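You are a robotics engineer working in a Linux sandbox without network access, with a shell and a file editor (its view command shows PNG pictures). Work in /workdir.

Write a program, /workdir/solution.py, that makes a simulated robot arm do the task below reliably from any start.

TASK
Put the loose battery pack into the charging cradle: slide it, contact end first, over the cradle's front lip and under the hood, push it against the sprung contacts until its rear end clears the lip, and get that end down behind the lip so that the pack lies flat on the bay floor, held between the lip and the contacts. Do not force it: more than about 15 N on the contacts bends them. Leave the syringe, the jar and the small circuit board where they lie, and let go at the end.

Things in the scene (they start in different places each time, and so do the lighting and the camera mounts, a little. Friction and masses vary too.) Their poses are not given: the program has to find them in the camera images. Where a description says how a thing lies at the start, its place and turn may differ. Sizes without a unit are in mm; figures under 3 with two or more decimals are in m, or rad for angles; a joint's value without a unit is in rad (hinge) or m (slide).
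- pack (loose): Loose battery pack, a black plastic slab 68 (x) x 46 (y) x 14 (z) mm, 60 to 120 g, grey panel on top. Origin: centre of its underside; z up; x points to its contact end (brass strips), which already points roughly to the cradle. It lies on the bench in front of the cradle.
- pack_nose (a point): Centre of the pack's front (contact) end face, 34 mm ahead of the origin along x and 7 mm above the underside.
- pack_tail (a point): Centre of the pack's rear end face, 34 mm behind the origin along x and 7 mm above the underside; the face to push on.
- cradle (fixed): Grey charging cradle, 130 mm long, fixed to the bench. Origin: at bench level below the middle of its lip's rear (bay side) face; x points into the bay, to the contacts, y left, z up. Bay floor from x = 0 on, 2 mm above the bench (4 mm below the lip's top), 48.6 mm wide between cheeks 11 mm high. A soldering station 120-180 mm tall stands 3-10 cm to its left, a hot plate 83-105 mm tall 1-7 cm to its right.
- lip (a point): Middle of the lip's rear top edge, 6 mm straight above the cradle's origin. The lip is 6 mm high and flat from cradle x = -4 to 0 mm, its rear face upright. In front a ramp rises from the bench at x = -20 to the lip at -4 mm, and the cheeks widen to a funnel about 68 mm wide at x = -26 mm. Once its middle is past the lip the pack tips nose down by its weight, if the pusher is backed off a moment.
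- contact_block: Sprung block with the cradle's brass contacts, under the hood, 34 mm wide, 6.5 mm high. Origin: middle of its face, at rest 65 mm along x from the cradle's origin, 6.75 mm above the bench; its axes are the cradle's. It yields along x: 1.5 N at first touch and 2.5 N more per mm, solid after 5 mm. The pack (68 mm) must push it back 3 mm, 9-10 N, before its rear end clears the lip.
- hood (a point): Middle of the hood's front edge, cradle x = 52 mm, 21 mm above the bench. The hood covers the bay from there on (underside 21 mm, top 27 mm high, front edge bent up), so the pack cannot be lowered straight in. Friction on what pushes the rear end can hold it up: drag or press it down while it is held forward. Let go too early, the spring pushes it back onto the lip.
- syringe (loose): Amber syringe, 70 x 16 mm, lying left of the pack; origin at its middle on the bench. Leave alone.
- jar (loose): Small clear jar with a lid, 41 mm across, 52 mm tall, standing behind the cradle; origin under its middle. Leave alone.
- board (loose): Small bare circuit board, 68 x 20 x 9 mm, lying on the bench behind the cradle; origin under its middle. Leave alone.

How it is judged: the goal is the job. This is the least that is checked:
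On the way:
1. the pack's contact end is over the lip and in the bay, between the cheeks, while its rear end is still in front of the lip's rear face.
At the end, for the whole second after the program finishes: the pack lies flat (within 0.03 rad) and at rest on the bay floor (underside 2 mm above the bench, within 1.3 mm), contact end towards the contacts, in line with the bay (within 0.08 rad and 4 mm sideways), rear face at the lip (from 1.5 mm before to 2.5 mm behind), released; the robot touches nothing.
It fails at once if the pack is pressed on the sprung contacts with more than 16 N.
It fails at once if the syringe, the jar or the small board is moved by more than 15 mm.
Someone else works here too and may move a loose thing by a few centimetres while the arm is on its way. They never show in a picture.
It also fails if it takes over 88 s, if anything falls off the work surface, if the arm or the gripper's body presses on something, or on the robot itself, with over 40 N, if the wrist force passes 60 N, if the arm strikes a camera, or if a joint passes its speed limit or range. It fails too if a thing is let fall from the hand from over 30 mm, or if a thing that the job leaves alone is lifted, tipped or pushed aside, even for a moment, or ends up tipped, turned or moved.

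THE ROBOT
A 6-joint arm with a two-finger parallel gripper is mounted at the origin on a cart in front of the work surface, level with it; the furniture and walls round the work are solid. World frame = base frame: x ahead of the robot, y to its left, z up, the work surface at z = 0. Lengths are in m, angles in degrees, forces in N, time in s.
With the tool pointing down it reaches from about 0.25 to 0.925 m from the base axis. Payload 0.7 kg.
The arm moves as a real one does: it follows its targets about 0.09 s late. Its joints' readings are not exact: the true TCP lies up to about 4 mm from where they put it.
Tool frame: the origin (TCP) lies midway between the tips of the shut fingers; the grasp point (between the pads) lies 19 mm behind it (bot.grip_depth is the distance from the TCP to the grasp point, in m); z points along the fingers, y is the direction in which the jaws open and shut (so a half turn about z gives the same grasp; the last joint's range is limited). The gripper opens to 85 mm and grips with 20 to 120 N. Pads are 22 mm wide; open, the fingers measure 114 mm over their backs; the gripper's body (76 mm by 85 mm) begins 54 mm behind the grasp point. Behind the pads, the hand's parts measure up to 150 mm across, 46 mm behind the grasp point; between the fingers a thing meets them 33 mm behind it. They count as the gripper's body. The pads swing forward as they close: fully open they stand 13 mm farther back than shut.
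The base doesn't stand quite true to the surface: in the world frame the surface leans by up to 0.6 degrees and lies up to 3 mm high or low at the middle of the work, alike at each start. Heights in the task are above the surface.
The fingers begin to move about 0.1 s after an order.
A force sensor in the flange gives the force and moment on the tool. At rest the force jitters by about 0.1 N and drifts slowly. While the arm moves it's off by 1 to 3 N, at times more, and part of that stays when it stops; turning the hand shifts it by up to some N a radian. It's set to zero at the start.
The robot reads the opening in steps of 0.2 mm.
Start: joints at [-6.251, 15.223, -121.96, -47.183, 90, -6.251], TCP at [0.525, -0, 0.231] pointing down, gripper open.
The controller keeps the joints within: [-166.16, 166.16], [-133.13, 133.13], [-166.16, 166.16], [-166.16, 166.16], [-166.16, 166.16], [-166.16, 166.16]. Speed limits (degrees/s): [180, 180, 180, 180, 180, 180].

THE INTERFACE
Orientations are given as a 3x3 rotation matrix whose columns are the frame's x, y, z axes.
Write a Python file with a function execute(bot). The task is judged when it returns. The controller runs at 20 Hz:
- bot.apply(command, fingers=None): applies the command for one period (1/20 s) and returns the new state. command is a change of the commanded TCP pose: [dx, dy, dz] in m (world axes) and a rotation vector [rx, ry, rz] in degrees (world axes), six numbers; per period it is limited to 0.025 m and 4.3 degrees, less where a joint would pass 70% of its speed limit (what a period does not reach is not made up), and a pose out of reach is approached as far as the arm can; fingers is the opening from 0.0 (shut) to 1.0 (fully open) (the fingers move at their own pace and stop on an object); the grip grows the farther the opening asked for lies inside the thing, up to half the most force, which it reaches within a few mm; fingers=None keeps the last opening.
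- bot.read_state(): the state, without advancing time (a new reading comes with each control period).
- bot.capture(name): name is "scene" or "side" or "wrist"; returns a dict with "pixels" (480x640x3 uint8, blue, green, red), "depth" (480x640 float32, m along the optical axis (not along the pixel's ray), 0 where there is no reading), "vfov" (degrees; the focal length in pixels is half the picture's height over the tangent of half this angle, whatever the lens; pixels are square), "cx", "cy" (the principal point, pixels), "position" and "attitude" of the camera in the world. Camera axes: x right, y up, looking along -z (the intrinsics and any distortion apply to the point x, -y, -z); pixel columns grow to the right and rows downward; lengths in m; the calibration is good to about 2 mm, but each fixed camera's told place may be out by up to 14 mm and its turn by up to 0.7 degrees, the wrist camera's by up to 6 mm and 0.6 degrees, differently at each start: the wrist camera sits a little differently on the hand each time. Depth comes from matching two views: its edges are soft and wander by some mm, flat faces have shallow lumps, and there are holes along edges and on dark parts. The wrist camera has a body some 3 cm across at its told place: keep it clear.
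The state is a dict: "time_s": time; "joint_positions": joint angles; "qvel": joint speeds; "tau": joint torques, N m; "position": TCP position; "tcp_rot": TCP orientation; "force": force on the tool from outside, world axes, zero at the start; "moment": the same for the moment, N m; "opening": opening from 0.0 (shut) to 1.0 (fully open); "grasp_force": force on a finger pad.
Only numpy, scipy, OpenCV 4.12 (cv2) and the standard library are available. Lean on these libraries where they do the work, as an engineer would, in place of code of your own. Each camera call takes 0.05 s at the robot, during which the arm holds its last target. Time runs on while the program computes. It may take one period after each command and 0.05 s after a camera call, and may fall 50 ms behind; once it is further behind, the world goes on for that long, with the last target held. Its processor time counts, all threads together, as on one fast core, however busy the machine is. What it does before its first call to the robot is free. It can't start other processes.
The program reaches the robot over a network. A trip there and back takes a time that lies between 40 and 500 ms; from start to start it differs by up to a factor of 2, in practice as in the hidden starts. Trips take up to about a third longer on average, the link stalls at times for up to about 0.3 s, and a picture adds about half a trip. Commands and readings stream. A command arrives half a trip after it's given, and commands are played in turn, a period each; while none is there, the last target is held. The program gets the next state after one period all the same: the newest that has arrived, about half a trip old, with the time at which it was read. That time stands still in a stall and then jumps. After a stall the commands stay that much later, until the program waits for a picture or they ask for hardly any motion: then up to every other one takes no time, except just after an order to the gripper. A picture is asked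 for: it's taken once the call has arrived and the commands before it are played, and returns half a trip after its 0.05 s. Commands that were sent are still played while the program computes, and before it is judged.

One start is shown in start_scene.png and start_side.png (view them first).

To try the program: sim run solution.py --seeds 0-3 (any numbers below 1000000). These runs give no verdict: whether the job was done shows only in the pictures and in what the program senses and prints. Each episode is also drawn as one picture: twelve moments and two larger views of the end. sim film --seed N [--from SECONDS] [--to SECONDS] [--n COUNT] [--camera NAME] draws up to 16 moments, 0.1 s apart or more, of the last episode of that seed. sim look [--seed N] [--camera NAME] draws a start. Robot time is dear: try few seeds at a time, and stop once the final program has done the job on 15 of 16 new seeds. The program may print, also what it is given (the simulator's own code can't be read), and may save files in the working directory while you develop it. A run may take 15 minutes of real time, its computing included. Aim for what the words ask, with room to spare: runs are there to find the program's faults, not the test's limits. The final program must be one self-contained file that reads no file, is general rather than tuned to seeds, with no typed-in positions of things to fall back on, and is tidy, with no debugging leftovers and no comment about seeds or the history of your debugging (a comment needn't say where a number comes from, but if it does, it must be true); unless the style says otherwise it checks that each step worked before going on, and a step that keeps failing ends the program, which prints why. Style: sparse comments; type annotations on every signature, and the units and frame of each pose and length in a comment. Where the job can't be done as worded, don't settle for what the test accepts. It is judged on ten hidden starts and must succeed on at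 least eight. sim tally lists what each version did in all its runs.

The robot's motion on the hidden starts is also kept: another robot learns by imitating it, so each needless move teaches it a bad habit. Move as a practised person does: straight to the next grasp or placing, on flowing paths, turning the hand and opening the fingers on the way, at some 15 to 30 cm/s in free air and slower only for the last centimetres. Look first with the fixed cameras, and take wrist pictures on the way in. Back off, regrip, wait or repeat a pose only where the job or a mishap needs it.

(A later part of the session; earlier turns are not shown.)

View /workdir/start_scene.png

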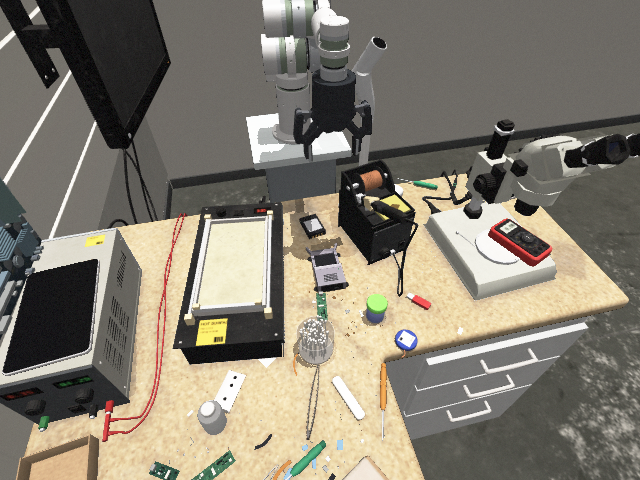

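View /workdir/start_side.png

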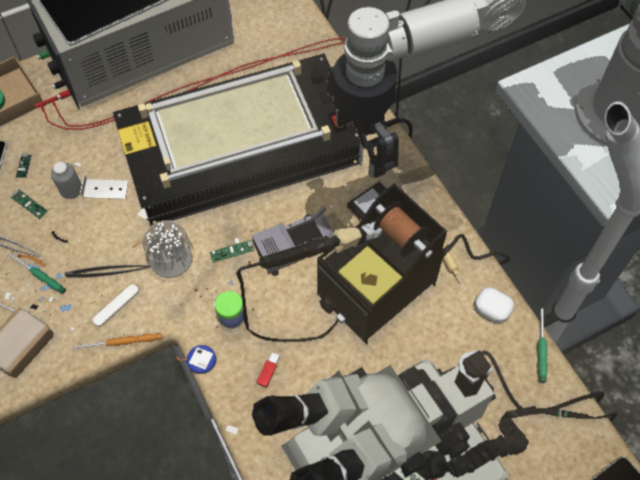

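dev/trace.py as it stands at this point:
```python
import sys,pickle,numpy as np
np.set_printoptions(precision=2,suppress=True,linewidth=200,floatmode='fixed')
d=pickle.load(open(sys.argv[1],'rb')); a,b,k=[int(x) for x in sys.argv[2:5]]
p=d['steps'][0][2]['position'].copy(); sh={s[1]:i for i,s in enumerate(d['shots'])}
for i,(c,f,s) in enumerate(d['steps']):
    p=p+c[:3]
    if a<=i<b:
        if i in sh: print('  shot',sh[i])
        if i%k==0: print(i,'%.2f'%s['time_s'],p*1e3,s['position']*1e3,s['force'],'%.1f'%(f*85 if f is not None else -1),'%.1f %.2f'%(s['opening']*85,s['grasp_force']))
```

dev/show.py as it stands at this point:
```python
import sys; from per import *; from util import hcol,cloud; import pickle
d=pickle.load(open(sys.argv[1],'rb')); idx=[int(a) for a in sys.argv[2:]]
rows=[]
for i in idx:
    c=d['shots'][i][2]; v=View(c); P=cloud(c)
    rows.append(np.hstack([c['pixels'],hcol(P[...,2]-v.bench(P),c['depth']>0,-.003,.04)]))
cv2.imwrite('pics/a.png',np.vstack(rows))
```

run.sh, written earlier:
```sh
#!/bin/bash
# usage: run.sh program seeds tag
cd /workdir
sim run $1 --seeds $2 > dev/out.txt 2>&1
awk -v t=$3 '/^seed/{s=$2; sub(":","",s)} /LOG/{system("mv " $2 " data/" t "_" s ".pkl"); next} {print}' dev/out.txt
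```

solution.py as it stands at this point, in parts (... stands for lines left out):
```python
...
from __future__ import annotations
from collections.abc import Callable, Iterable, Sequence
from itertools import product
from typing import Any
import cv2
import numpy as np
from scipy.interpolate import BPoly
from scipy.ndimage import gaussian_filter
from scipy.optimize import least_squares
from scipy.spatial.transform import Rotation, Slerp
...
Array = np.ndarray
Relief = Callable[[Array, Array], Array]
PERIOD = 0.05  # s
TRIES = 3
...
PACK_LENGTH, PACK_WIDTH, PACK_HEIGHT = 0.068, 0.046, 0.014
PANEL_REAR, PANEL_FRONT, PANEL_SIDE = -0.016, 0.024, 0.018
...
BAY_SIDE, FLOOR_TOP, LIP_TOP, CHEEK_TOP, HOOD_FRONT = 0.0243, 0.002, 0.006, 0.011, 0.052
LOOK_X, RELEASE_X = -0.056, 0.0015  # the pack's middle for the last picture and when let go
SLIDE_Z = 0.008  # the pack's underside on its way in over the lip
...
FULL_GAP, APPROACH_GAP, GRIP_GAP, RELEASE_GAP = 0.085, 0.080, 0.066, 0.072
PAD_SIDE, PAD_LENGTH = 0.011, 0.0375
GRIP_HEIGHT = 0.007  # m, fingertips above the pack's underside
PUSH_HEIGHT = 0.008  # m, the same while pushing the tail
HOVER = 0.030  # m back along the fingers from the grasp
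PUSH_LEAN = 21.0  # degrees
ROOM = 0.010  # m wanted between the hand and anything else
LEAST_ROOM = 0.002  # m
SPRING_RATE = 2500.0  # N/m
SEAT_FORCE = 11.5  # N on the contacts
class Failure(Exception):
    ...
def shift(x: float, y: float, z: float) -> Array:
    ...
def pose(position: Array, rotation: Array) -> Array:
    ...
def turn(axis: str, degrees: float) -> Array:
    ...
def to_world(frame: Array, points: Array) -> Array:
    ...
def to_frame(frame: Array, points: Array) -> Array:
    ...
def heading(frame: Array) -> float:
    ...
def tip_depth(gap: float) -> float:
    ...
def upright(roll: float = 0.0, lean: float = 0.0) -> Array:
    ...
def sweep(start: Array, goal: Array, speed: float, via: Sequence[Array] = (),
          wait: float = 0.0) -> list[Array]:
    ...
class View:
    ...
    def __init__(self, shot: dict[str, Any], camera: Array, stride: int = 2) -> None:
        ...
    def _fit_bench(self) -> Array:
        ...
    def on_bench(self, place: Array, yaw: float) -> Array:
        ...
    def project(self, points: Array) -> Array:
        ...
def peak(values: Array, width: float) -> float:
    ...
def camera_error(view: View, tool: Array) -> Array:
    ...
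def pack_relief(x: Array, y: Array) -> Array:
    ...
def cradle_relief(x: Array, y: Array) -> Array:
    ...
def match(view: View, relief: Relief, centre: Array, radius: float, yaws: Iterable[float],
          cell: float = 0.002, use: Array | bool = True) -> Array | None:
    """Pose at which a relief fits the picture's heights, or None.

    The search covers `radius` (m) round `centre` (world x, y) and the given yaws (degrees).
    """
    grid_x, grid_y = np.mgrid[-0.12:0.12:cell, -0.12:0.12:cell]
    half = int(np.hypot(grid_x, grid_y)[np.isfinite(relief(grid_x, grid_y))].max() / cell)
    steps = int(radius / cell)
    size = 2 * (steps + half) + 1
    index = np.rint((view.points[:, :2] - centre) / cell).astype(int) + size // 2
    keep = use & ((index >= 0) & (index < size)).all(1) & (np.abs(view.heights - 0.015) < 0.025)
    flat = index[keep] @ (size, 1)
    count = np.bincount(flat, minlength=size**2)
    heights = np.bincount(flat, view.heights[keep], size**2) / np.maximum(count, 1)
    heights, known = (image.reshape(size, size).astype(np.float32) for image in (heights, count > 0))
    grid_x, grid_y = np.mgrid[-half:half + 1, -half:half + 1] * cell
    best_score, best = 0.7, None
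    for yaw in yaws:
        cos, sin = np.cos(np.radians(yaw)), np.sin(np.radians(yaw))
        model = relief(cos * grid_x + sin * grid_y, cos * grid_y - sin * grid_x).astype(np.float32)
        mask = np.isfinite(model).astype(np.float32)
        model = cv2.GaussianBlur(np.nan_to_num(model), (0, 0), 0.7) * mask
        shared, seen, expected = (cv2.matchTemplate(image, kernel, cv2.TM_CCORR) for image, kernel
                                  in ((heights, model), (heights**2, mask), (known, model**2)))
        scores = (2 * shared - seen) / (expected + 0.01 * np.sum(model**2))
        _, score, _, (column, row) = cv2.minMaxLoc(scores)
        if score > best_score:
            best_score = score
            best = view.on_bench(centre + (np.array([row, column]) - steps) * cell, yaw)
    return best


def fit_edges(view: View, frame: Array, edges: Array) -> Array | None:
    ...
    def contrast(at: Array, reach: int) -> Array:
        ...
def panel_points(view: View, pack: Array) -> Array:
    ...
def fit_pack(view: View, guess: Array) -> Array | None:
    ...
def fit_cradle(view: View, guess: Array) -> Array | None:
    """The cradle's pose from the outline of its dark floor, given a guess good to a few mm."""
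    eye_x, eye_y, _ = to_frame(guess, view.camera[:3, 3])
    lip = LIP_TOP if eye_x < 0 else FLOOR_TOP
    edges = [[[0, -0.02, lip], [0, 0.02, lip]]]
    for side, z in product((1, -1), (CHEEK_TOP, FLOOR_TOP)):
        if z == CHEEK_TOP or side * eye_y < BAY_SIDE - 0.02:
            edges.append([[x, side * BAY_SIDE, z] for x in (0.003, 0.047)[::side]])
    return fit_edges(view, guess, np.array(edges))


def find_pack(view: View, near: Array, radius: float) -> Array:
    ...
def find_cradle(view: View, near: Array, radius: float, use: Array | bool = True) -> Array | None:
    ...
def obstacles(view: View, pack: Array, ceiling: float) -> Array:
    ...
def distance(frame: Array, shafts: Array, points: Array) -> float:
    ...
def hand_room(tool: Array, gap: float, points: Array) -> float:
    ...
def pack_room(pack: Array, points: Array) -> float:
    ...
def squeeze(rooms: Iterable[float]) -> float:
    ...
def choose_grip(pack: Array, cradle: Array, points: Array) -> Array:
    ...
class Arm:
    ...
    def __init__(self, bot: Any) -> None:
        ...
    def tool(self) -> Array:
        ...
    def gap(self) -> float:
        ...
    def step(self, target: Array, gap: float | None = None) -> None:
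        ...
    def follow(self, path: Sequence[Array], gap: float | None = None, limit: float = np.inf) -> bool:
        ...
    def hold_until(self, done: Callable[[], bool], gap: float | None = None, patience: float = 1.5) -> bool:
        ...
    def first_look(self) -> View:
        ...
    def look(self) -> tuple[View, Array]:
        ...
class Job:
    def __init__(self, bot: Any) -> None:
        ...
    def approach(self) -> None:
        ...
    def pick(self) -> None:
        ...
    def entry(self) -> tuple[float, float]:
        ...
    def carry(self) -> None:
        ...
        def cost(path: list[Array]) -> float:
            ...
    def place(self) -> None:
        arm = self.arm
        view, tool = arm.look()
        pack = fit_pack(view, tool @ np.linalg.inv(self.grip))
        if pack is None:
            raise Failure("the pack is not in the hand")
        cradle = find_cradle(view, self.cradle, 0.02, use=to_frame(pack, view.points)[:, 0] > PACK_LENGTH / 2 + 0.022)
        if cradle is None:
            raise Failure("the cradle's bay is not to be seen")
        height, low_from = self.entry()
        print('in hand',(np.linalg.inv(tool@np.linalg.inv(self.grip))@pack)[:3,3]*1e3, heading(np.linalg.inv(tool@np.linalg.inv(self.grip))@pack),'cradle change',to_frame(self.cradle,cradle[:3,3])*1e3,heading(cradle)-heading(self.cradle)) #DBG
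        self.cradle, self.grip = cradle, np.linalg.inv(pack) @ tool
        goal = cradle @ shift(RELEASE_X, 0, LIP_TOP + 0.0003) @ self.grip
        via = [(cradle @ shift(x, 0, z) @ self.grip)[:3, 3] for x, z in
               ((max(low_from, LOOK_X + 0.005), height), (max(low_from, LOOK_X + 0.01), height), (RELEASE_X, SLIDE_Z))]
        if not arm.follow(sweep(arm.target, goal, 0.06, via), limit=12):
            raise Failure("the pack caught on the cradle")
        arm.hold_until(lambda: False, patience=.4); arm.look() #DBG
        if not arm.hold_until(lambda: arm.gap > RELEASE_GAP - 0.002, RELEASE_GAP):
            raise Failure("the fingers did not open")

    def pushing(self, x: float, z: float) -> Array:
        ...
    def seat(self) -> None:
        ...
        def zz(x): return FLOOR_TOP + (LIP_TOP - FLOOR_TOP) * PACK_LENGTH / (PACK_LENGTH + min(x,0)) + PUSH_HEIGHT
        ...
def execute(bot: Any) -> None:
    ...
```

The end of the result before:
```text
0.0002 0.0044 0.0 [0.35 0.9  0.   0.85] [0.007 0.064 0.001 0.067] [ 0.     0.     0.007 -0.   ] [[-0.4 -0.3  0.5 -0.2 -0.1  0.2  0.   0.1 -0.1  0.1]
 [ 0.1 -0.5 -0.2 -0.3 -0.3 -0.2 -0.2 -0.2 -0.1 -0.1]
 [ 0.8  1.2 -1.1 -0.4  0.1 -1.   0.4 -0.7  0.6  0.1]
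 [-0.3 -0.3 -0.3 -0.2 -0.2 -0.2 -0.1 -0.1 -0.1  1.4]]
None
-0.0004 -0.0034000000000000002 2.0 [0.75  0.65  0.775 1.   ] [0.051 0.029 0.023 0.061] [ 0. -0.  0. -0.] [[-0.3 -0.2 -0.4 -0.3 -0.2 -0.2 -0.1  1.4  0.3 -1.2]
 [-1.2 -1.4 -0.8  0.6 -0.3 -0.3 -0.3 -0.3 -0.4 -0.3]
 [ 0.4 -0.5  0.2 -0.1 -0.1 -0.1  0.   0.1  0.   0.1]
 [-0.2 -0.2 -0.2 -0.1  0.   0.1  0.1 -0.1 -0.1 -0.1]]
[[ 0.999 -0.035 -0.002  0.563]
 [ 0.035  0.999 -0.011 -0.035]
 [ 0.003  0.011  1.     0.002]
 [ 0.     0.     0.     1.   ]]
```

```bash
cd /workdir; cat > dev/go.sh <<'E'
#!/bin/bash
cd /workdir; cat solution.py dev/logger.py dev/wrap.py > dev/logged.py; dev/run.sh dev/logged.py $1 $2
E
chmod +x dev/go.sh; dev/go.sh 1 a; python3 dev/trace.py data/a_1.pkl 75 400 2
```

```text
seed 1: ran (5.81 s, 0.12 s of it while the program computed)
  peaks (forces smoothed over 0.04 s; joint_speed as a share of its limit): {'wrist_N': 7.16, 'joint_speed': 0.42}
  printed:
    cradle [ 0.562  -0.052  -0.0038] (array([ 0.555 , -0.0441, -0.0005]), -2.7514507127027086) cam [-0.003  -0.003  -0.0019]
    pack [ 0.4458 -0.0314  0.0004] 0.9655681319363693 grip [-0.      0.007  -0.0005] -2.719262146893782e-32 path [False, False, True] 0.01455402746796608
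    pack [ 0.4472 -0.0312  0.0017] 0.8856835079259626 grip [-0.     -0.     -0.0005] -2.719262146893782e-32 0.00791520532220602
    entry (0.008, -0.056) carry [1.4, 1.1, 1.1]
    Stopped: the cradle's bay is not to be seen.
seed 1 drawn, picture: /workdir/pics/film_9_1.png
1 run
```

```bash
cd /workdir; python3 dev/show.py data/a_1.pkl 3
```

View /workdir/pics/a.png

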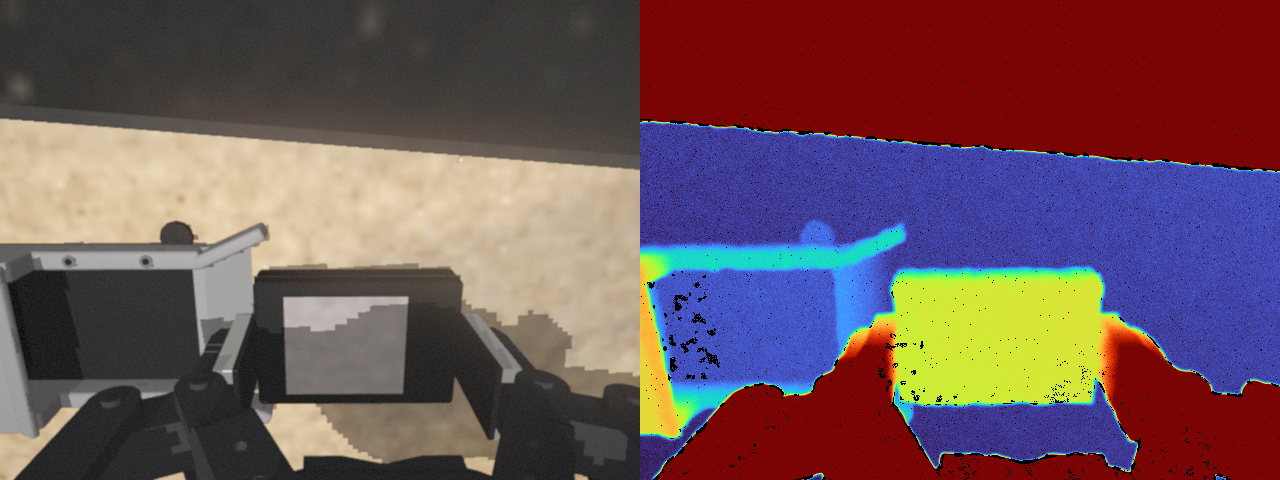

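```bash
cd /workdir; python3 - <<'E'
s=open('solution.py').read()
s=s.replace('''    eye_x, eye_y, _ = to_frame(guess''','''    x, y, z = to_frame(guess, view.points).T
    floor = z[(np.abs(x - 0.018) < 0.012) & (np.abs(y) < 0.017) & (np.abs(z - FLOOR_TOP) < 0.006)]
    if len(floor) < 20:
        return None
    eye_x, eye_y, _ = to_frame(guess''')
s=s.replace("return fit_edges(view, guess, np.array(edges))","return fit_edges(view, guess @ shift(0, 0, np.median(floor) - FLOOR_TOP), np.array(edges))")
s=s.replace("find_cradle(view, self.cradle, 0.02, use=to_frame(pack, view.points)[:, 0] > PACK_LENGTH / 2 + 0.022)","fit_cradle(view, self.cradle)")
s=s.replace("best_score, best = 0.7, None","best_score, best = 0.55, None")
open('solution.py','w').write(s)
E
dev/go.sh 1 a; python3 dev/trace.py data/a_1.pkl 75 400 2
```

```text
seed 1: ran (20.1 s, 0.12 s of it while the program computed)
  peaks (forces smoothed over 0.04 s; joint_speed as a share of its limit): {'wrist_N': 19.02, 'joint_speed': 0.52}
  printed:
    cradle [ 0.562  -0.052  -0.0038] (array([ 0.555 , -0.0441, -0.0006]), -2.7547899750210276) cam [-0.003  -0.003  -0.0019]
    pack [ 0.4458 -0.0314  0.0004] 0.9855894494731574 grip [-0.      0.007  -0.0005] -2.719262146893782e-32 path [False, False, True] 0.014550510793924332
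    pack [ 0.4471 -0.0312  0.0016] 0.9256868724689344 grip [-0.     -0.0007 -0.0005] -0.08715574274765818 0.008898144587874413
    entry (0.008, -0.056) carry [0.4, 0.4, 0.4]
    in hand [ 0.1088  0.923  -0.0251] 0.14897553227303503 cradle change [ 0.8108 -0.0728  1.7383] 0.11283766905616677
    room 0.030505549162626266
    x 0.003500000000000005
seed 1 drawn, picture: /workdir/pics/film_10_1.png
1 run
76 4.78 [524.74 -44.36   8.68] [507.41 -42.35   7.44] [-7.12  1.68 -1.21] -1.0 66.5 35.13
78 4.90 [533.69 -44.81   8.54] [515.77 -43.70   7.54] [-7.79  2.35 -0.86] -1.0 66.5 35.13
80 4.99 [542.16 -45.21   8.30] [523.95 -45.03   8.06] [-7.67  1.31 -0.14] -1.0 66.5 35.13
82 5.10 [549.41 -45.55   7.97] [533.69 -46.25   8.82] [-7.87  9.13 -1.03] -1.0 66.5 35.18
84 5.20 [554.65 -45.79   7.56] [542.54 -46.73   9.97] [-8.08  7.47 -0.92] -1.0 66.5 35.16
86 5.29 [557.10 -45.90   7.05] [549.82 -47.17  10.74] [-8.69  6.03 -0.86] -1.0 66.5 35.17
88 5.40 [557.17 -45.90   6.96] [555.72 -47.48  10.52] [-7.99  6.10 -0.63] -1.0 66.5 35.18
90 5.50 [557.17 -45.90   6.96] [558.25 -47.60  10.09] [-8.00  6.44 -0.56] -1.0 66.5 35.19
92 5.60 [557.17 -45.90   6.96] [558.55 -47.61   9.92] [-8.21  7.10 -0.19] -1.0 66.5 35.22
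94 5.67 [557.17 -45.90   6.96] [558.55 -47.61   9.92] [-7.88  7.22 -0.09] -1.0 66.5 35.22
96 5.80 [557.17 -45.90   6.96] [558.55 -47.61   9.93] [-8.04  7.07 -0.05] -1.0 66.5 35.22
  shot 4
98 6.11 [557.17 -45.90   6.96] [558.55 -47.61   9.92] [-8.21  7.04 -0.00] 72.0 66.5 35.22
100 6.22 [557.17 -45.90   6.96] [558.55 -47.61   9.92] [-8.11  7.06 -0.19] 72.0 66.5 35.22
102 6.31 [557.17 -45.90   6.96] [558.64 -47.99   9.93] [-9.86  2.49  0.47] -1.0 71.9 1.14
104 6.42 [557.17 -45.90   6.96] [558.51 -47.99   9.53] [-10.35   2.28   5.38] -1.0 72.1 2.18
106 6.51 [557.17 -45.90   6.96] [558.27 -47.81   8.99] [-9.36  0.43  5.30] -1.0 72.1 2.27
  shot 5
108 6.83 [557.19 -45.87   7.29] [557.98 -47.36   8.27] [-10.15   0.15   6.35] -1.0 72.1 2.72
110 6.92 [557.33 -45.68   9.62] [557.98 -47.36   8.27] [-10.04   0.38   6.42] -1.0 72.1 2.72
112 7.03 [557.56 -45.37  13.37] [558.25 -47.28   8.28] [-14.00  -1.89  -1.48] -1.0 71.9 2.99
114 7.12 [557.82 -45.01  17.59] [560.78 -44.37  10.88] [-8.00  3.77  0.65] -1.0 71.9 0.01
116 7.23 [558.05 -44.70  21.33] [562.92 -42.56  16.03] [-6.88  1.08 -1.68] -1.0 72.1 0.00
118 7.33 [558.20 -44.50  23.65] [562.60 -42.11  19.67] [-7.93  1.32 -0.58] -1.0 72.1 0.00
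  shot 6
120 7.66 [558.64 -44.49  23.93] [560.60 -42.04  23.53] [-7.70  0.93 -1.20] -1.0 72.1 0.00
122 7.76 [561.61 -44.63  23.50] [559.99 -42.55  23.82] [-6.97  0.96 -0.84] -1.0 72.1 0.00
124 7.86 [566.54 -44.85  22.79] [559.78 -43.25  23.78] [-7.29  1.46 -1.66] -1.0 72.1 0.00
126 7.96 [572.37 -45.12  21.96] [560.40 -43.57  22.71] [-7.34  1.73 -1.21] -1.0 72.1 0.00
128 8.03 [578.03 -45.37  21.15] [564.03 -44.31  21.96] [-9.20  2.69 -1.34] -1.0 72.1 0.00
130 8.15 [582.46 -45.57  20.52] [571.08 -45.75  21.27] [-8.00  1.79 -1.15] -1.0 72.1 0.15
132 8.26 [584.60 -45.67  20.21] [576.94 -46.96  20.59] [-9.31  1.30 -1.71] -1.0 72.1 0.15
134 8.36 [584.66 -45.67  20.20] [581.73 -48.01  20.26] [-8.97  0.94 -1.75] -1.0 72.1 0.14
136 8.46 [584.66 -45.67  20.20] [584.25 -47.82  20.12] [-8.51  1.68 -2.03] -1.0 72.1 0.09
138 8.56 [584.66 -45.67  20.20] [584.59 -47.06  20.06] [-8.75  1.36 -1.54] -1.0 72.1 0.07
140 8.66 [584.76 -45.68  20.19] [584.65 -46.43  20.13] [-8.91  1.41 -1.83] -1.0 72.1 0.09
142 8.74 [584.96 -45.69  20.18] [584.80 -46.09  20.45] [-8.33  1.26 -1.82] -1.0 72.1 0.10
144 8.86 [585.16 -45.70  20.16] [584.91 -45.82  20.66] [-8.74  1.31 -1.32] -1.0 72.1 0.09
146 8.96 [585.36 -45.71  20.14] [585.14 -45.72  20.64] [-9.06  1.72 -1.94] -1.0 72.1 0.12
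148 9.07 [585.56 -45.72  20.13] [585.45 -45.69  20.66] [-8.56  1.67 -2.01] -1.0 72.1 0.10
150 9.16 [585.76 -45.72  20.11] [585.64 -45.69  20.64] [-8.33  1.10 -1.56] -1.0 72.1 0.10
152 9.25 [585.96 -45.73  20.09] [585.83 -45.69  20.63] [-8.01  1.71 -1.66] -1.0 72.1 0.10
154 9.36 [586.16 -45.74  20.08] [586.04 -45.75  20.61] [-8.63  1.47 -1.79] -1.0 72.1 0.11
156 9.46 [586.36 -45.75  20.06] [586.24 -45.77  20.59] [-8.39  1.47 -2.27] -1.0 72.1 0.11
158 9.55 [586.56 -45.76  20.05] [586.43 -45.78  20.57] [-8.23  1.80 -1.70] -1.0 72.1 0.11
160 9.66 [586.76 -45.77  20.03] [586.64 -45.78  20.55] [-8.69  1.39 -1.23] -1.0 72.1 0.11
162 9.76 [586.96 -45.78  20.02] [586.84 -45.79  20.53] [-8.57  1.67 -1.15] -1.0 72.1 0.11
164 9.86 [587.16 -45.79  20.00] [587.04 -45.79  20.51] [-8.81  1.61 -1.42] -1.0 72.1 0.11
166 9.96 [587.36 -45.80  19.99] [587.24 -45.80  20.49] [-9.02  1.35 -1.52] -1.0 72.1 0.11
168 10.06 [587.56 -45.81  19.97] [587.44 -45.80  20.47] [-8.72  1.53 -1.62] -1.0 72.1 0.12
170 10.14 [587.76 -45.82  19.95] [587.60 -45.85  20.45] [-8.42  1.12 -1.32] -1.0 72.1 0.11
172 10.26 [587.96 -45.82  19.94] [587.83 -45.86  20.43] [-8.21  1.45 -1.61] -1.0 72.1 0.12
174 10.36 [588.16 -45.83  19.92] [588.03 -45.86  20.41] [-8.36  1.34 -1.57] -1.0 72.1 0.12
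176 10.46 [588.36 -45.84  19.91] [588.23 -45.87  20.39] [-8.27  1.57 -1.34] -1.0 72.1 0.12
178 10.55 [588.55 -45.85  19.89] [588.41 -45.87  20.38] [-8.02  1.62 -1.44] -1.0 72.1 0.13
180 10.66 [588.75 -45.86  19.88] [588.63 -45.88  20.36] [-8.20  1.71 -1.29] -1.0 72.1 0.13
182 10.76 [588.95 -45.87  19.87] [588.82 -45.88  20.34] [-8.40  1.42 -1.77] -1.0 72.1 0.13
184 10.85 [589.15 -45.88  19.85] [589.01 -45.88  20.32] [-8.13  1.80 -1.35] -1.0 72.1 0.13
186 10.96 [589.35 -45.89  19.84] [589.23 -45.89  20.34] [-7.76  1.91 -1.45] -1.0 72.1 0.13
188 11.06 [589.55 -45.90  19.82] [589.54 -45.91  20.59] [-7.97  1.89 -1.82] -1.0 72.1 0.11
190 11.17 [589.75 -45.91  19.81] [589.74 -45.92  20.58] [-7.84  1.38 -1.88] -1.0 72.1 0.27
192 11.25 [589.95 -45.92  19.79] [589.81 -45.94  20.52] [-8.85  1.65 -1.49] -1.0 72.1 0.56
194 11.36 [590.15 -45.93  19.78] [589.92 -45.95  20.46] [-9.55  1.58 -0.77] -1.0 72.1 1.02
196 11.44 [590.35 -45.93  19.76] [590.07 -45.96  20.44] [-10.01   1.05  -0.79] -1.0 72.1 1.20
198 11.53 [590.55 -45.94  19.75] [590.26 -45.97  20.42] [-10.20   1.07  -0.44] -1.0 72.1 1.42
200 11.66 [590.75 -45.95  19.74] [590.51 -45.97  20.40] [-10.97   1.20  -0.15] -1.0 72.1 1.71
202 11.76 [590.95 -45.96  19.72] [590.70 -45.98  20.38] [-11.38   1.56  -0.32] -1.0 72.1 1.95
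204 11.85 [591.15 -45.97  19.71] [590.88 -45.98  20.36] [-12.28   1.02   0.22] -1.0 72.1 2.17
206 11.94 [591.35 -45.98  19.70] [591.07 -45.99  20.34] [-12.58   1.02   0.18] -1.0 72.1 2.39
208 12.05 [591.55 -45.99  19.68] [591.28 -46.00  20.32] [-13.10   0.96   0.51] -1.0 72.1 2.65
210 12.15 [591.75 -46.00  19.67] [591.45 -46.00  20.29] [-13.57   1.20   0.67] -1.0 72.1 2.88
212 12.25 [591.95 -46.01  19.65] [591.59 -46.00  20.27] [-13.77   1.48   1.35] -1.0 72.1 3.09
214 12.34 [592.15 -46.02  19.64] [591.72 -46.02  20.24] [-14.22   1.22   1.68] -1.0 72.1 3.27
216 12.46 [592.35 -46.03  19.63] [591.90 -46.03  20.21] [-15.22   1.31   2.72] -1.0 72.1 3.53
218 12.56 [592.55 -46.03  19.61] [592.04 -46.04  20.18] [-15.18   1.55   3.15] -1.0 72.1 3.74
220 12.65 [592.75 -46.04  19.61] [592.18 -46.05  20.15] [-15.91   2.12   4.04] -1.0 72.1 3.94
222 12.75 [592.95 -46.05  19.61] [592.33 -46.06  20.13] [-16.81   1.79   4.24] -1.0 72.1 4.16
224 12.86 [593.15 -46.06  19.60] [592.49 -46.07  20.09] [-17.15   2.08   4.63] -1.0 72.1 4.39
226 12.96 [593.35 -46.07  19.60] [592.63 -46.07  20.06] [-17.06   2.09   4.99] -1.0 72.1 4.61
228 13.06 [593.55 -46.08  19.60] [592.77 -46.08  20.03] [-17.79   1.80   5.35] -1.0 72.1 4.82
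230 13.15 [593.75 -46.09  19.60] [592.90 -46.09  19.99] [-18.15   1.81   5.66] -1.0 72.1 5.00
232 13.26 [593.95 -46.10  19.60] [593.04 -46.09  19.94] [-18.37   2.25   5.85] -1.0 72.1 5.20
234 13.35 [594.15 -46.11  19.60] [593.16 -46.10  19.89] [-18.23   2.22   6.25] -1.0 72.1 5.35
236 13.46 [594.35 -46.12  19.59] [593.28 -46.10  19.81] [-18.49   2.17   6.22] -1.0 72.1 5.49
238 13.56 [594.55 -46.13  19.59] [593.33 -46.07  19.29] [-15.70   1.90  -0.63] -1.0 72.1 3.91
240 13.66 [594.75 -46.14  19.59] [593.35 -46.07  19.18] [-16.09   1.84  -0.80] -1.0 72.1 4.13
242 13.76 [594.95 -46.15  19.59] [593.36 -46.06  19.04] [-16.87   2.08  -0.95] -1.0 72.1 4.42
244 13.86 [595.15 -46.15  19.59] [593.38 -46.07  18.89] [-17.19   2.56  -1.75] -1.0 72.1 4.71
246 13.96 [595.35 -46.16  19.59] [593.42 -46.05  18.77] [-18.12   2.47  -1.60] -1.0 72.1 4.94
248 14.05 [595.55 -46.17  19.59] [593.51 -46.04  18.69] [-17.90   2.38  -1.37] -1.0 72.1 5.06
250 14.16 [595.75 -46.18  19.58] [593.64 -46.05  18.62] [-18.37   2.53  -1.05] -1.0 72.1 5.21
252 14.26 [595.94 -46.19  19.58] [593.75 -46.05  18.55] [-18.66   2.00  -1.09] -1.0 72.1 5.35
254 14.36 [596.14 -46.20  19.58] [593.87 -46.05  18.48] [-19.46   2.26  -1.12] -1.0 72.1 5.50
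256 14.46 [596.14 -46.20  19.58] [593.98 -46.06  18.40] [-19.73   2.47  -1.83] -1.0 72.1 5.64
258 14.56 [596.14 -46.20  19.58] [594.09 -46.06  18.34] [-19.79   2.57  -1.47] -1.0 72.1 5.76
260 14.67 [596.14 -46.20  19.58] [594.10 -46.06  18.32] [-19.61   2.36  -1.41] -1.0 72.1 5.77
262 14.76 [596.14 -46.20  19.58] [594.10 -46.06  18.32] [-19.76   2.76  -1.55] -1.0 72.1 5.76
264 14.86 [596.14 -46.20  19.58] [594.10 -46.06  18.32] [-19.62   2.40  -1.48] -1.0 72.1 5.76
266 14.96 [596.14 -46.20  19.58] [594.10 -46.06  18.32] [-19.60   2.48  -1.65] -1.0 72.1 5.76
  shot 7
268 15.28 [596.14 -46.20  19.08] [594.10 -46.06  18.32] [-19.85   2.11  -1.68] -1.0 72.1 5.77
270 15.38 [596.14 -46.19  18.58] [594.10 -46.06  18.32] [-19.81   2.23  -1.50] -1.0 72.1 5.77
272 15.48 [596.13 -46.19  18.08] [594.10 -46.06  18.32] [-19.72   2.30  -1.53] -1.0 72.1 5.76
274 15.53 [596.13 -46.19  17.58] [594.10 -46.06  18.32] [-19.75   2.39  -1.65] -1.0 72.1 5.76
276 15.68 [596.13 -46.18  17.08] [594.45 -46.13  18.47] [-20.94   2.41  -1.66] -1.0 72.1 6.17
278 15.78 [596.12 -46.18  16.58] [594.55 -46.15  18.51] [-21.46   2.31  -1.93] -1.0 72.1 6.29
280 15.87 [596.12 -46.18  16.08] [594.57 -46.15  18.33] [-21.60   1.82  -1.43] -1.0 72.1 6.34
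282 15.98 [596.12 -46.18  15.58] [594.43 -46.13  17.49] [-21.10   1.89  -1.37] -1.0 72.1 6.17
284 16.07 [596.11 -46.17  15.08] [594.39 -46.12  17.01] [-21.50   1.50  -1.16] -1.0 72.1 6.38
286 16.18 [596.11 -46.17  14.58] [594.32 -46.11  16.46] [-21.72   1.65  -0.70] -1.0 72.1 6.55
288 16.28 [596.10 -46.17  14.08] [594.41 -46.13  16.07] [-21.72   2.07   0.73] -1.0 72.1 6.67
290 16.38 [596.10 -46.16  13.58] [594.64 -46.17  16.04] [-22.63   1.94   3.37] -1.0 72.1 7.25
292 16.48 [596.10 -46.16  13.58] [594.83 -46.20  16.01] [-24.08   1.90   5.91] -1.0 72.1 7.80
294 16.58 [596.10 -46.16  13.58] [595.00 -46.23  15.99] [-24.83   2.55   7.95] -1.0 72.1 8.28
296 16.68 [596.10 -46.16  13.58] [595.02 -46.24  16.00] [-25.16   2.70   7.89] -1.0 72.1 8.32
298 16.78 [596.10 -46.16  13.58] [595.02 -46.24  16.00] [-25.29   2.68   8.12] -1.0 72.1 8.32
300 16.88 [596.10 -46.16  13.58] [595.02 -46.24  16.00] [-24.98   2.48   8.01] -1.0 72.1 8.32
302 16.99 [596.10 -46.16  13.58] [595.02 -46.24  16.00] [-24.96   2.71   8.00] -1.0 72.1 8.32
  shot 8
304 17.30 [595.74 -46.15  13.63] [595.02 -46.24  16.00] [-25.41   3.09   8.11] -1.0 72.1 8.32
306 17.41 [594.81 -46.10  13.76] [595.02 -46.24  16.00] [-25.23   2.87   7.89] -1.0 72.1 8.32
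308 17.50 [593.50 -46.04  13.95] [595.06 -46.24  16.07] [-24.68   2.85   6.29] -1.0 72.1 8.27
310 17.61 [592.04 -45.98  14.15] [595.17 -46.26  16.23] [-24.03   3.00   2.13] -1.0 72.1 7.68
312 17.72 [590.62 -45.91  14.36] [595.12 -46.25  16.37] [-21.01   3.17  -1.00] -1.0 72.1 6.55
314 17.81 [589.45 -45.86  14.52] [594.29 -46.10  16.59] [-19.54   2.34  -0.71] -1.0 72.1 5.75
316 17.89 [588.74 -45.83  14.62] [593.49 -45.95  16.94] [-17.20   2.05  -1.00] -1.0 72.1 4.88
318 18.01 [588.62 -45.82  14.64] [592.96 -45.86  17.63] [-13.19   0.52  -3.15] -1.0 72.1 2.47
320 18.11 [587.68 -45.80  18.37] [592.79 -45.78  18.22] [-9.19  1.15 -3.36] -1.0 72.1 0.94
322 18.21 [585.51 -45.76  27.06] [592.40 -45.68  18.68] [-7.53  1.03 -1.64] -1.0 72.1 0.00
324 18.30 [583.04 -45.70  36.92] [590.04 -45.09  18.03] [-6.77  1.68 -2.69] -1.0 72.1 0.00
326 18.42 [581.23 -45.66  44.17] [585.94 -44.15  24.31] [-7.85  1.17 -2.58] -1.0 72.1 0.00
328 18.51 [580.85 -45.65  45.70] [583.94 -43.67  34.42] [-8.58  1.91 -1.81] -1.0 72.1 0.00
```

```bash
cd /workdir; cat > dev/shots.py <<'E'
import sys,pickle,cv2,numpy as np
d=pickle.load(open(sys.argv[1],'rb')); ims=[cv2.convertScaleAbs(d['shots'][int(i)][2]['pixels'][160:],alpha=1.5) for i in sys.argv[2:]]
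if len(ims)%2: ims.append(ims[0]*0)
cv2.imwrite('pics/a.png',np.vstack([np.hstack(ims[i:i+2]) for i in range(0,len(ims),2)]))
E
python3 dev/shots.py data/a_1.pkl 4 5 6 7 8 9; python3 dev/trace.py data/a_1.pkl 36 84 1
```

View /workdir/pics/a.png

```text
36 2.35 [445.91 -24.56  29.91] [449.14 -23.60  46.11] [-6.09  1.81  0.16] 80.0 80.1 0.00
  shot 2
37 2.62 [446.16 -25.55  30.13] [447.75 -23.94  31.99] [-6.69  1.86  0.13] -1.0 80.1 0.00
38 2.67 [446.77 -28.08  29.60] [447.62 -24.13  32.01] [-6.37  1.41  0.11] -1.0 80.1 0.00
39 2.72 [447.02 -29.42  25.78] [447.50 -24.27  32.01] [-6.65  1.68  0.04] -1.0 80.1 0.00
40 2.77 [447.10 -30.10  20.93] [447.51 -24.50  32.05] [-6.98  1.81  0.29] -1.0 80.1 0.00
41 2.83 [447.13 -30.61  15.73] [447.47 -25.90  31.83] [-6.67  2.00  0.39] -1.0 80.1 0.00
42 2.88 [447.14 -31.05  10.68] [447.77 -27.79  31.18] [-6.67  2.52  0.73] -1.0 80.1 0.00
43 2.92 [447.15 -31.41   6.27] [448.27 -30.72  28.70] [-7.29  0.98  1.36] -1.0 80.1 0.00
44 2.97 [447.15 -31.68   2.98] [448.36 -32.52  25.11] [-7.62  1.32  1.26] -1.0 80.1 0.00
45 3.02 [447.15 -31.81   1.29] [448.08 -33.62  19.75] [-6.02  1.32  0.61] -1.0 80.1 0.00
46 3.08 [447.15 -31.82   1.16] [447.31 -34.04  13.15] [-7.10  1.10 -0.14] -1.0 80.1 0.00
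47 3.12 [447.15 -31.82   1.16] [446.38 -34.04   7.97] [-6.27  1.49  0.79] 66.0 80.1 0.00
48 3.17 [447.15 -31.82   1.16] [445.55 -34.05   4.46] [-6.84  1.51  0.11] 66.0 80.1 0.00
49 3.20 [447.15 -31.82   1.16] [445.01 -34.02   2.42] [-5.68  1.60 -0.55] 66.0 80.1 0.00
50 3.27 [447.15 -31.82   1.16] [444.58 -33.77   0.72] [-6.49  1.63 -0.27] 66.0 80.1 0.00
51 3.32 [447.15 -31.82   1.16] [444.83 -33.48   0.84] [-6.75  1.64  0.56] 66.0 78.7 0.00
52 3.38 [447.15 -31.82   1.16] [445.12 -33.05   0.96] [-6.42  1.65  0.48] 66.0 70.9 1.53
53 3.42 [447.15 -31.82   1.16] [445.90 -32.93   1.37] [-6.93  2.36  9.93] 66.0 66.7 32.32
54 3.48 [447.20 -31.83   2.23] [446.19 -32.77   1.45] [-7.35  1.18  5.78] -1.0 66.7 34.93
55 3.52 [447.66 -31.92   5.16] [446.30 -32.66   1.47] [-7.61  1.49  4.76] -1.0 66.5 35.01
56 3.57 [449.56 -32.30   9.24] [446.36 -32.59   1.47] [-7.50  1.39  4.04] -1.0 66.5 35.03
57 3.62 [453.67 -33.11  13.14] [446.53 -32.49   1.49] [-7.03  1.34  3.14] -1.0 66.5 35.03
58 3.67 [459.61 -34.29  15.80] [446.38 -32.30   1.57] [-6.92  1.70 -2.04] -1.0 66.5 35.04
59 3.73 [466.52 -35.66  17.13] [446.03 -32.10   2.69] [-6.48  2.48 -3.13] -1.0 66.5 35.12
60 3.77 [473.74 -37.09  17.35] [447.52 -32.23   5.80] [-7.42  2.50 -2.03] -1.0 66.5 35.12
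61 3.83 [480.79 -38.49  16.68] [451.37 -32.83   9.71] [-7.30  1.53 -2.22] -1.0 66.5 35.13
62 3.87 [487.26 -39.77  15.31] [456.20 -33.63  12.69] [-8.31  2.24 -1.79] -1.0 66.5 35.13
63 3.92 [492.72 -40.85  13.38] [464.43 -35.08  15.56] [-8.24  1.88 -1.95] -1.0 66.5 35.13
64 3.98 [496.74 -41.65  11.05] [471.90 -36.36  16.56] [-8.68  2.24 -2.49] -1.0 66.5 35.13
65 4.03 [498.78 -42.05   8.66] [479.15 -37.59  16.36] [-9.01  2.06 -1.53] -1.0 66.5 35.13
66 4.08 [499.08 -42.11   7.36] [486.08 -38.76  16.13] [-7.22  2.98 -1.74] -1.0 66.5 35.13
67 4.12 [499.09 -42.11   7.34] [492.59 -39.84  15.95] [-6.95  0.94 -0.20] -1.0 66.5 35.13
  shot 3
68 4.40 [499.50 -42.21   7.46] [499.23 -41.01   8.14] [-7.59  2.07 -0.98] -1.0 66.5 35.13
69 4.45 [500.71 -42.47   7.77] [499.23 -41.02   8.14] [-7.73  1.94 -1.16] -1.0 66.5 35.13
70 4.50 [502.66 -42.79   8.12] [499.21 -41.02   8.12] [-7.51  2.18 -0.51] -1.0 66.5 35.13
71 4.55 [505.28 -43.10   8.38] [499.40 -41.05   8.04] [-7.24  2.35 -0.99] -1.0 66.5 35.13
72 4.60 [508.45 -43.38   8.56] [499.96 -41.14   7.94] [-7.15  1.80 -0.46] -1.0 66.5 35.13
73 4.64 [512.08 -43.64   8.66] [500.84 -41.29   7.78] [-6.95  1.52 -0.19] -1.0 66.5 35.13
74 4.68 [516.07 -43.88   8.71] [502.21 -41.51   7.61] [-7.27  1.80 -1.23] -1.0 66.5 35.13
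75 4.74 [520.32 -44.12   8.72] [505.02 -41.96   7.46] [-6.16  2.12 -0.89] -1.0 66.5 35.13
76 4.78 [524.74 -44.36   8.68] [507.41 -42.35   7.44] [-7.12  1.68 -1.21] -1.0 66.5 35.13
77 4.85 [529.22 -44.59   8.62] [511.81 -43.06   7.43] [-6.57  1.61 -0.31] -1.0 66.5 35.13
78 4.90 [533.69 -44.81   8.54] [515.77 -43.70   7.54] [-7.79  2.35 -0.86] -1.0 66.5 35.13
79 4.95 [538.03 -45.01   8.43] [520.14 -44.41   7.78] [-7.72  0.79 -1.54] -1.0 66.5 35.13
80 4.99 [542.16 -45.21   8.30] [523.95 -45.03   8.06] [-7.67  1.31 -0.14] -1.0 66.5 35.13
81 5.04 [545.99 -45.39   8.14] [528.61 -45.73   8.46] [-8.15  4.21 -0.53] -1.0 66.5 35.14
82 5.10 [549.41 -45.55   7.97] [533.69 -46.25   8.82] [-7.87  9.13 -1.03] -1.0 66.5 35.18
83 5.15 [552.33 -45.68   7.78] [538.02 -46.47   9.28] [-8.22  7.13 -0.41] -1.0 66.5 35.17
```

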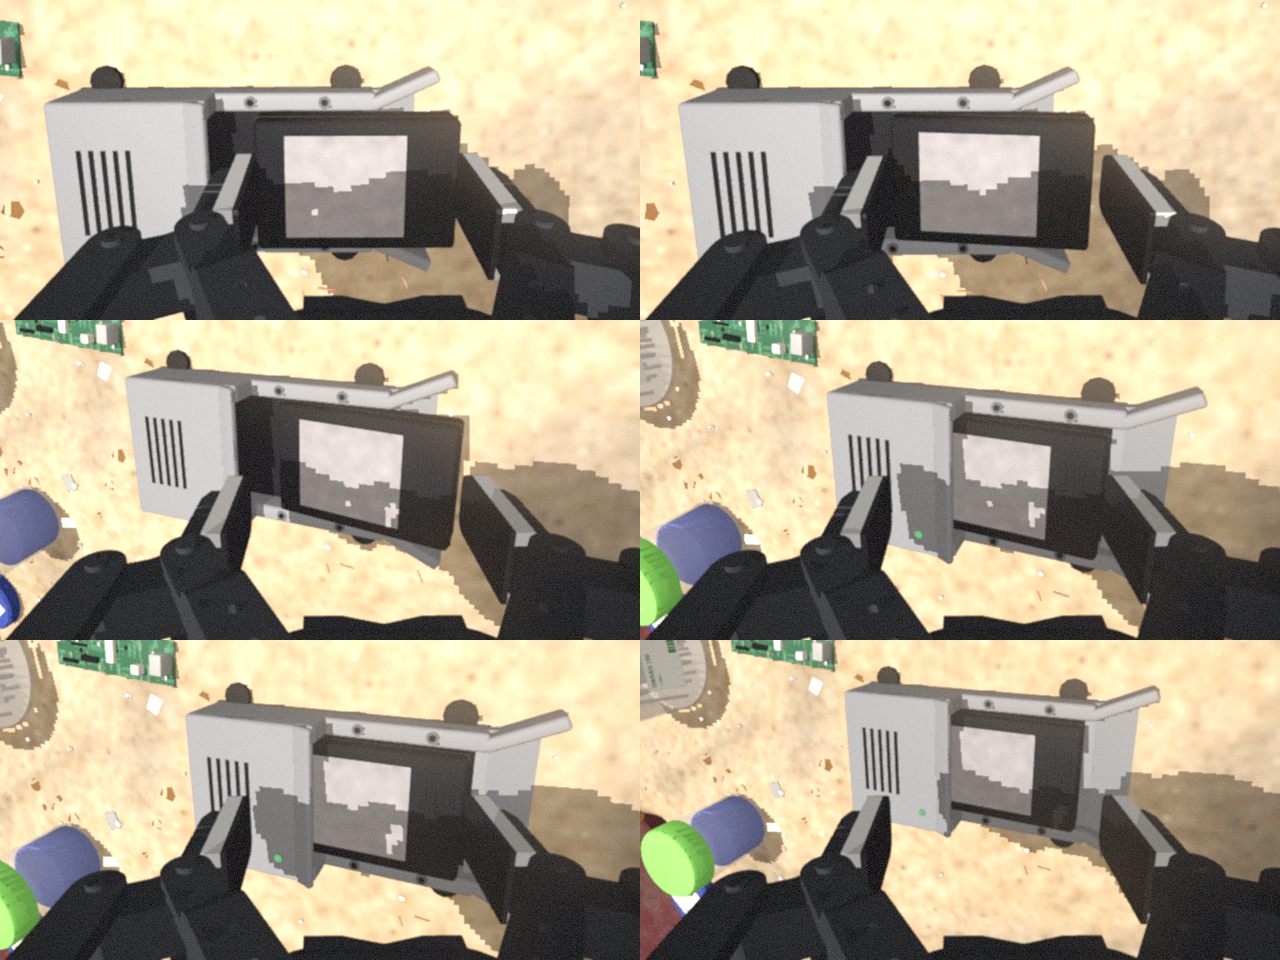

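```bash
cd /workdir; cat > dev/kin.py <<'E'
import numpy as np,pickle,sys
from scipy.spatial.transform import Rotation as R
from scipy.optimize import least_squares
np.set_printoptions(precision=2,suppress=True,linewidth=220,floatmode='fixed')
def load(f):
    d=pickle.load(open(f,'rb')); st=[s[2] for s in d['steps']]
    s0=d['shots'][0][3]
    p=s0['position'].copy(); Q=s0['tcp_rot'].copy(); P=[];Qs=[]
    for c,_,_ in d['steps']:
        p=p+c[:3]; Q=R.from_rotvec(c[3:],degrees=True).as_matrix()@Q; P.append(p); Qs.append(Q)
    return d,st,np.array(P),np.array(Qs)
def fk(q,x):
    # product of exponentials, UR-like; x: geometry
    q=np.radians(q); T=np.eye(4)
    def rot(ax,a): M=np.eye(4); M[:3,:3]=R.from_euler(ax,a).as_matrix(); return M
    def tr(*v): M=np.eye(4); M[:3,3]=v; return M
    d1,a2,a3,d4,d5,d6,s2,s3,s4,s5,s6,o5,o6=x
    return rot('z',q[0])@tr(0,0,d1)@rot('y',s2*q[1])@tr(0,0,a2)@rot('y',s3*q[2])@tr(0,d4,a3)@rot('y',s4*q[3])@tr(0,0,d5)@rot('z',s5*q[4]+o5)@tr(0,d6,0)@rot('y',s6*q[5]+o6)@rot('x',-np.pi/2)
if __name__=='__main__':
    d,st,P,Qs=load('data/a_1.pkl')
    import itertools
    S=st[::25]
    print(S[0]['joint_positions'],S[5]['joint_positions'],S[8]['joint_positions'])
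    q=np.array([s['joint_positions'] for s in st]); 
    # Jacobian by regression is enough to name the axes
    for i in range(68,145,2):
        s=st[i]; e=R.from_matrix(s['tcp_rot']@Qs[max(i-4,0)].T).as_rotvec(degrees=True)
        print(i,s['joint_positions'],(s['position']-P[i-4])*1e3,e,s['tau'])
E
python3 dev/kin.py
```

```text
[  -6.25   15.25 -121.99  -47.16   90.00   -6.25] [ -11.58   56.91 -133.20 -120.33   93.37   81.66] [ -11.17   56.80 -128.02 -115.13   93.23   82.13]
68 [  -9.20   47.41 -133.84  -91.37   85.26   83.41] [ 2.49  0.64 -2.92] [-0.07 -0.01  0.12] [ -1.21 -15.28   6.83  -1.60  -0.55   0.50]
70 [  -9.20   47.41 -133.84  -91.36   85.26   83.41] [0.13 1.09 0.76] [-0.07 -0.00  0.12] [ -2.68 -15.21   7.40  -1.53  -0.59   0.52]
72 [  -9.20   47.41 -133.68  -91.15   85.26   83.41] [0.45 1.07 0.48] [-0.06  0.05  0.12] [ -4.46 -19.06   7.87  -1.53  -0.63   0.48]
74 [  -9.20   47.41 -133.24  -90.61   85.26   83.41] [-0.45  1.28 -0.51] [-0.05  0.15  0.12] [ -5.16 -23.95   8.17  -1.55  -0.62   0.50]
76 [  -9.20   47.41 -132.33  -89.65   85.26   83.45] [-1.04  1.03 -1.12] [-0.04  0.20  0.09] [ -4.46 -27.60   8.02  -1.51  -0.60   0.52]
78 [  -9.20   47.41 -130.91  -88.21   85.26   83.54] [-0.30  0.18 -1.17] [-0.04  0.20  0.01] [ -1.68 -29.28   8.40  -1.56  -0.64   0.53]
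80 [  -9.20   47.41 -129.56  -86.94   85.26   83.64] [-0.78 -0.67 -0.62] [-0.05  0.13 -0.08] [  1.65 -27.77   8.37  -1.55  -0.68   0.50]
82 [  -9.18   47.41 -127.95  -85.38   85.31   83.74] [ 0.01 -1.44  0.28] [-0.01  0.07 -0.16] [  4.54 -22.39   9.65  -2.11  -0.90   0.66]
84 [  -9.08   47.41 -126.54  -84.09   85.30   83.85] [ 0.37 -1.52  1.67] [-0.03 -0.06 -0.17] [  3.89 -15.34   9.39  -1.98  -0.90   0.61]
86 [  -9.01   47.47 -125.39  -83.12   85.30   83.93] [ 0.42 -1.62  2.76] [-0.05 -0.19 -0.17] [  3.92 -15.35   9.08  -1.92  -0.90   0.55]
88 [  -8.94   47.63 -124.40  -82.31   85.30   84.00] [ 1.06 -1.69  2.96] [-0.06 -0.22 -0.17] [  3.91 -16.40   8.76  -2.01  -0.89   0.54]
90 [  -8.92   47.75 -123.96  -82.01   85.30   84.03] [ 1.15 -1.70  3.05] [-0.06 -0.23 -0.18] [  3.85 -17.27   8.62  -1.96  -0.87   0.56]
92 [  -8.91   47.78 -123.91  -81.97   85.30   84.04] [ 1.38 -1.71  2.96] [-0.06 -0.23 -0.18] [  3.93 -16.64   9.22  -1.89  -0.90   0.49]
94 [  -8.91   47.78 -123.91  -81.97   85.30   84.04] [ 1.38 -1.71  2.96] [-0.06 -0.23 -0.18] [  3.93 -16.71   9.23  -1.82  -0.88   0.53]
96 [  -8.91   47.78 -123.91  -81.97   85.30   84.04] [ 1.38 -1.70  2.97] [-0.06 -0.23 -0.18] [  3.91 -16.74   9.24  -1.83  -0.90   0.51]
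98 [  -8.91   47.78 -123.91  -81.97   85.30   84.04] [ 1.38 -1.70  2.96] [-0.06 -0.23 -0.18] [  3.91 -16.72   9.20  -1.85  -0.88   0.53]
100 [  -8.91   47.78 -123.91  -81.97   85.30   84.04] [ 1.38 -1.70  2.96] [-0.06 -0.23 -0.18] [  3.90 -16.75   9.23  -1.84  -0.89   0.55]
102 [  -8.92   47.79 -123.89  -81.97   85.22   84.04] [ 1.47 -2.08  2.97] [-0.15 -0.22 -0.18] [  5.64 -15.17   8.53  -1.98  -0.47   0.51]
104 [  -8.92   47.83 -123.88  -81.98   85.22   84.04] [ 1.34 -2.08  2.57] [-0.14 -0.19 -0.18] [  7.92 -13.04   8.04  -2.15  -0.52   0.48]
106 [  -8.88   47.89 -123.88  -81.98   85.17   84.04] [ 1.10 -1.90  2.03] [-0.18 -0.13 -0.15] [  7.51 -13.35   7.60  -2.26  -0.23   0.50]
108 [  -8.83   47.97 -123.88  -81.98   85.14   84.04] [ 0.81 -1.46  1.31] [-0.20 -0.05 -0.10] [  8.03 -13.13   7.36  -2.35  -0.04   0.49]
110 [  -8.83   47.97 -123.88  -81.98   85.14   84.04] [ 0.81 -1.46  1.31] [-0.20 -0.05 -0.10] [  7.95 -12.96   7.20  -2.42   0.00   0.50]
112 [  -8.83   48.09 -124.05  -82.62   85.18   84.04] [ 1.05 -1.41  0.98] [-0.29  0.02 -0.12] [  0.98 -12.59   0.77  -6.78   1.31  -0.31]
114 [  -8.84   48.65 -125.16  -86.74   86.06   83.73] [3.44 1.31 1.26] [-0.34  0.38  0.07] [ -9.82 -10.19  -2.74  -4.71   0.42  -0.59]
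116 [  -9.30   50.13 -127.62  -95.67   87.84   83.05] [5.35 2.81 2.67] [-0.32 -0.11  0.23] [-8.84 -6.10 -2.77 -4.43  0.54 -0.51]
118 [ -10.01   52.24 -130.01 -104.96   89.79   82.45] [4.78 2.90 2.09] [-0.34  0.11  0.20] [-7.49 -9.28 -1.89 -4.07  0.55 -0.54]
120 [ -11.39   56.91 -133.08 -120.25   93.28   81.71] [2.55 2.65 2.20] [ 0.45 -3.25  0.31] [ -6.97 -20.34  -3.20  -3.58   0.53  -0.50]
122 [ -11.48   56.91 -133.20 -120.41   93.35   81.67] [1.79 1.96 0.16] [-0.05 -0.41  0.16] [ -6.84 -23.27  -2.93  -3.64   0.53  -0.52]
124 [ -11.56   56.91 -133.22 -120.41   93.37   81.66] [ 1.14  1.25 -0.15] [-0.10  0.02  0.07] [ -6.36 -25.46   2.17  -1.97   0.52  -0.50]
126 [ -11.58   56.91 -133.02 -120.00   93.37   81.66] [-1.22  1.06 -0.79] [-0.06  0.23  0.05] [ -6.01 -27.79   7.23  -1.50   0.50  -0.18]
128 [ -11.58   56.91 -132.38 -119.33   93.37   81.66] [-2.51  0.54 -0.84] [-0.05  0.25  0.05] [ -3.98 -29.55   6.55  -1.59   0.39   0.36]
130 [ -11.58   56.91 -131.20 -118.26   93.37   81.77] [-1.30 -0.64 -0.69] [-0.03  0.16 -0.05] [ -0.37 -31.74   5.95  -1.51   0.10   0.49]
132 [ -11.58   56.91 -130.21 -117.29   93.37   81.89] [-1.09 -1.58 -0.56] [ 0.00  0.13 -0.16] [  4.46 -33.00   6.00  -1.66  -0.31   0.51]
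134 [ -11.58   56.91 -129.41 -116.55   93.35   81.97] [-0.73 -2.43 -0.25] [-0.01  0.08 -0.25] [  7.68 -33.86   5.46  -1.69  -0.45   0.55]
136 [ -11.50   56.91 -129.00 -116.17   93.30   82.01] [-0.35 -2.15 -0.09] [-0.03  0.05 -0.22] [  6.70 -35.11   5.19  -1.73  -0.41   0.51]
138 [ -11.41   56.91 -128.95 -116.12   93.29   82.03] [-0.07 -1.38 -0.14] [-0.04  0.06 -0.15] [  6.63 -36.38   5.81  -1.61  -0.40   0.55]
140 [ -11.35   56.90 -128.95 -116.10   93.28   82.03] [-0.01 -0.75 -0.08] [-0.05  0.07 -0.09] [  6.65 -35.73   5.78  -1.61  -0.41   0.51]
142 [ -11.31   56.87 -128.95 -116.10   93.28   82.04] [ 0.14 -0.42  0.24] [-0.06  0.04 -0.06] [  6.61 -35.26   5.75  -1.65  -0.44   0.52]
144 [ -11.28   56.84 -128.95 -116.10   93.27   82.04] [ 0.14 -0.14  0.47] [-0.07  0.02 -0.04] [  6.65 -35.35   6.48  -1.52  -0.43   0.51]
```

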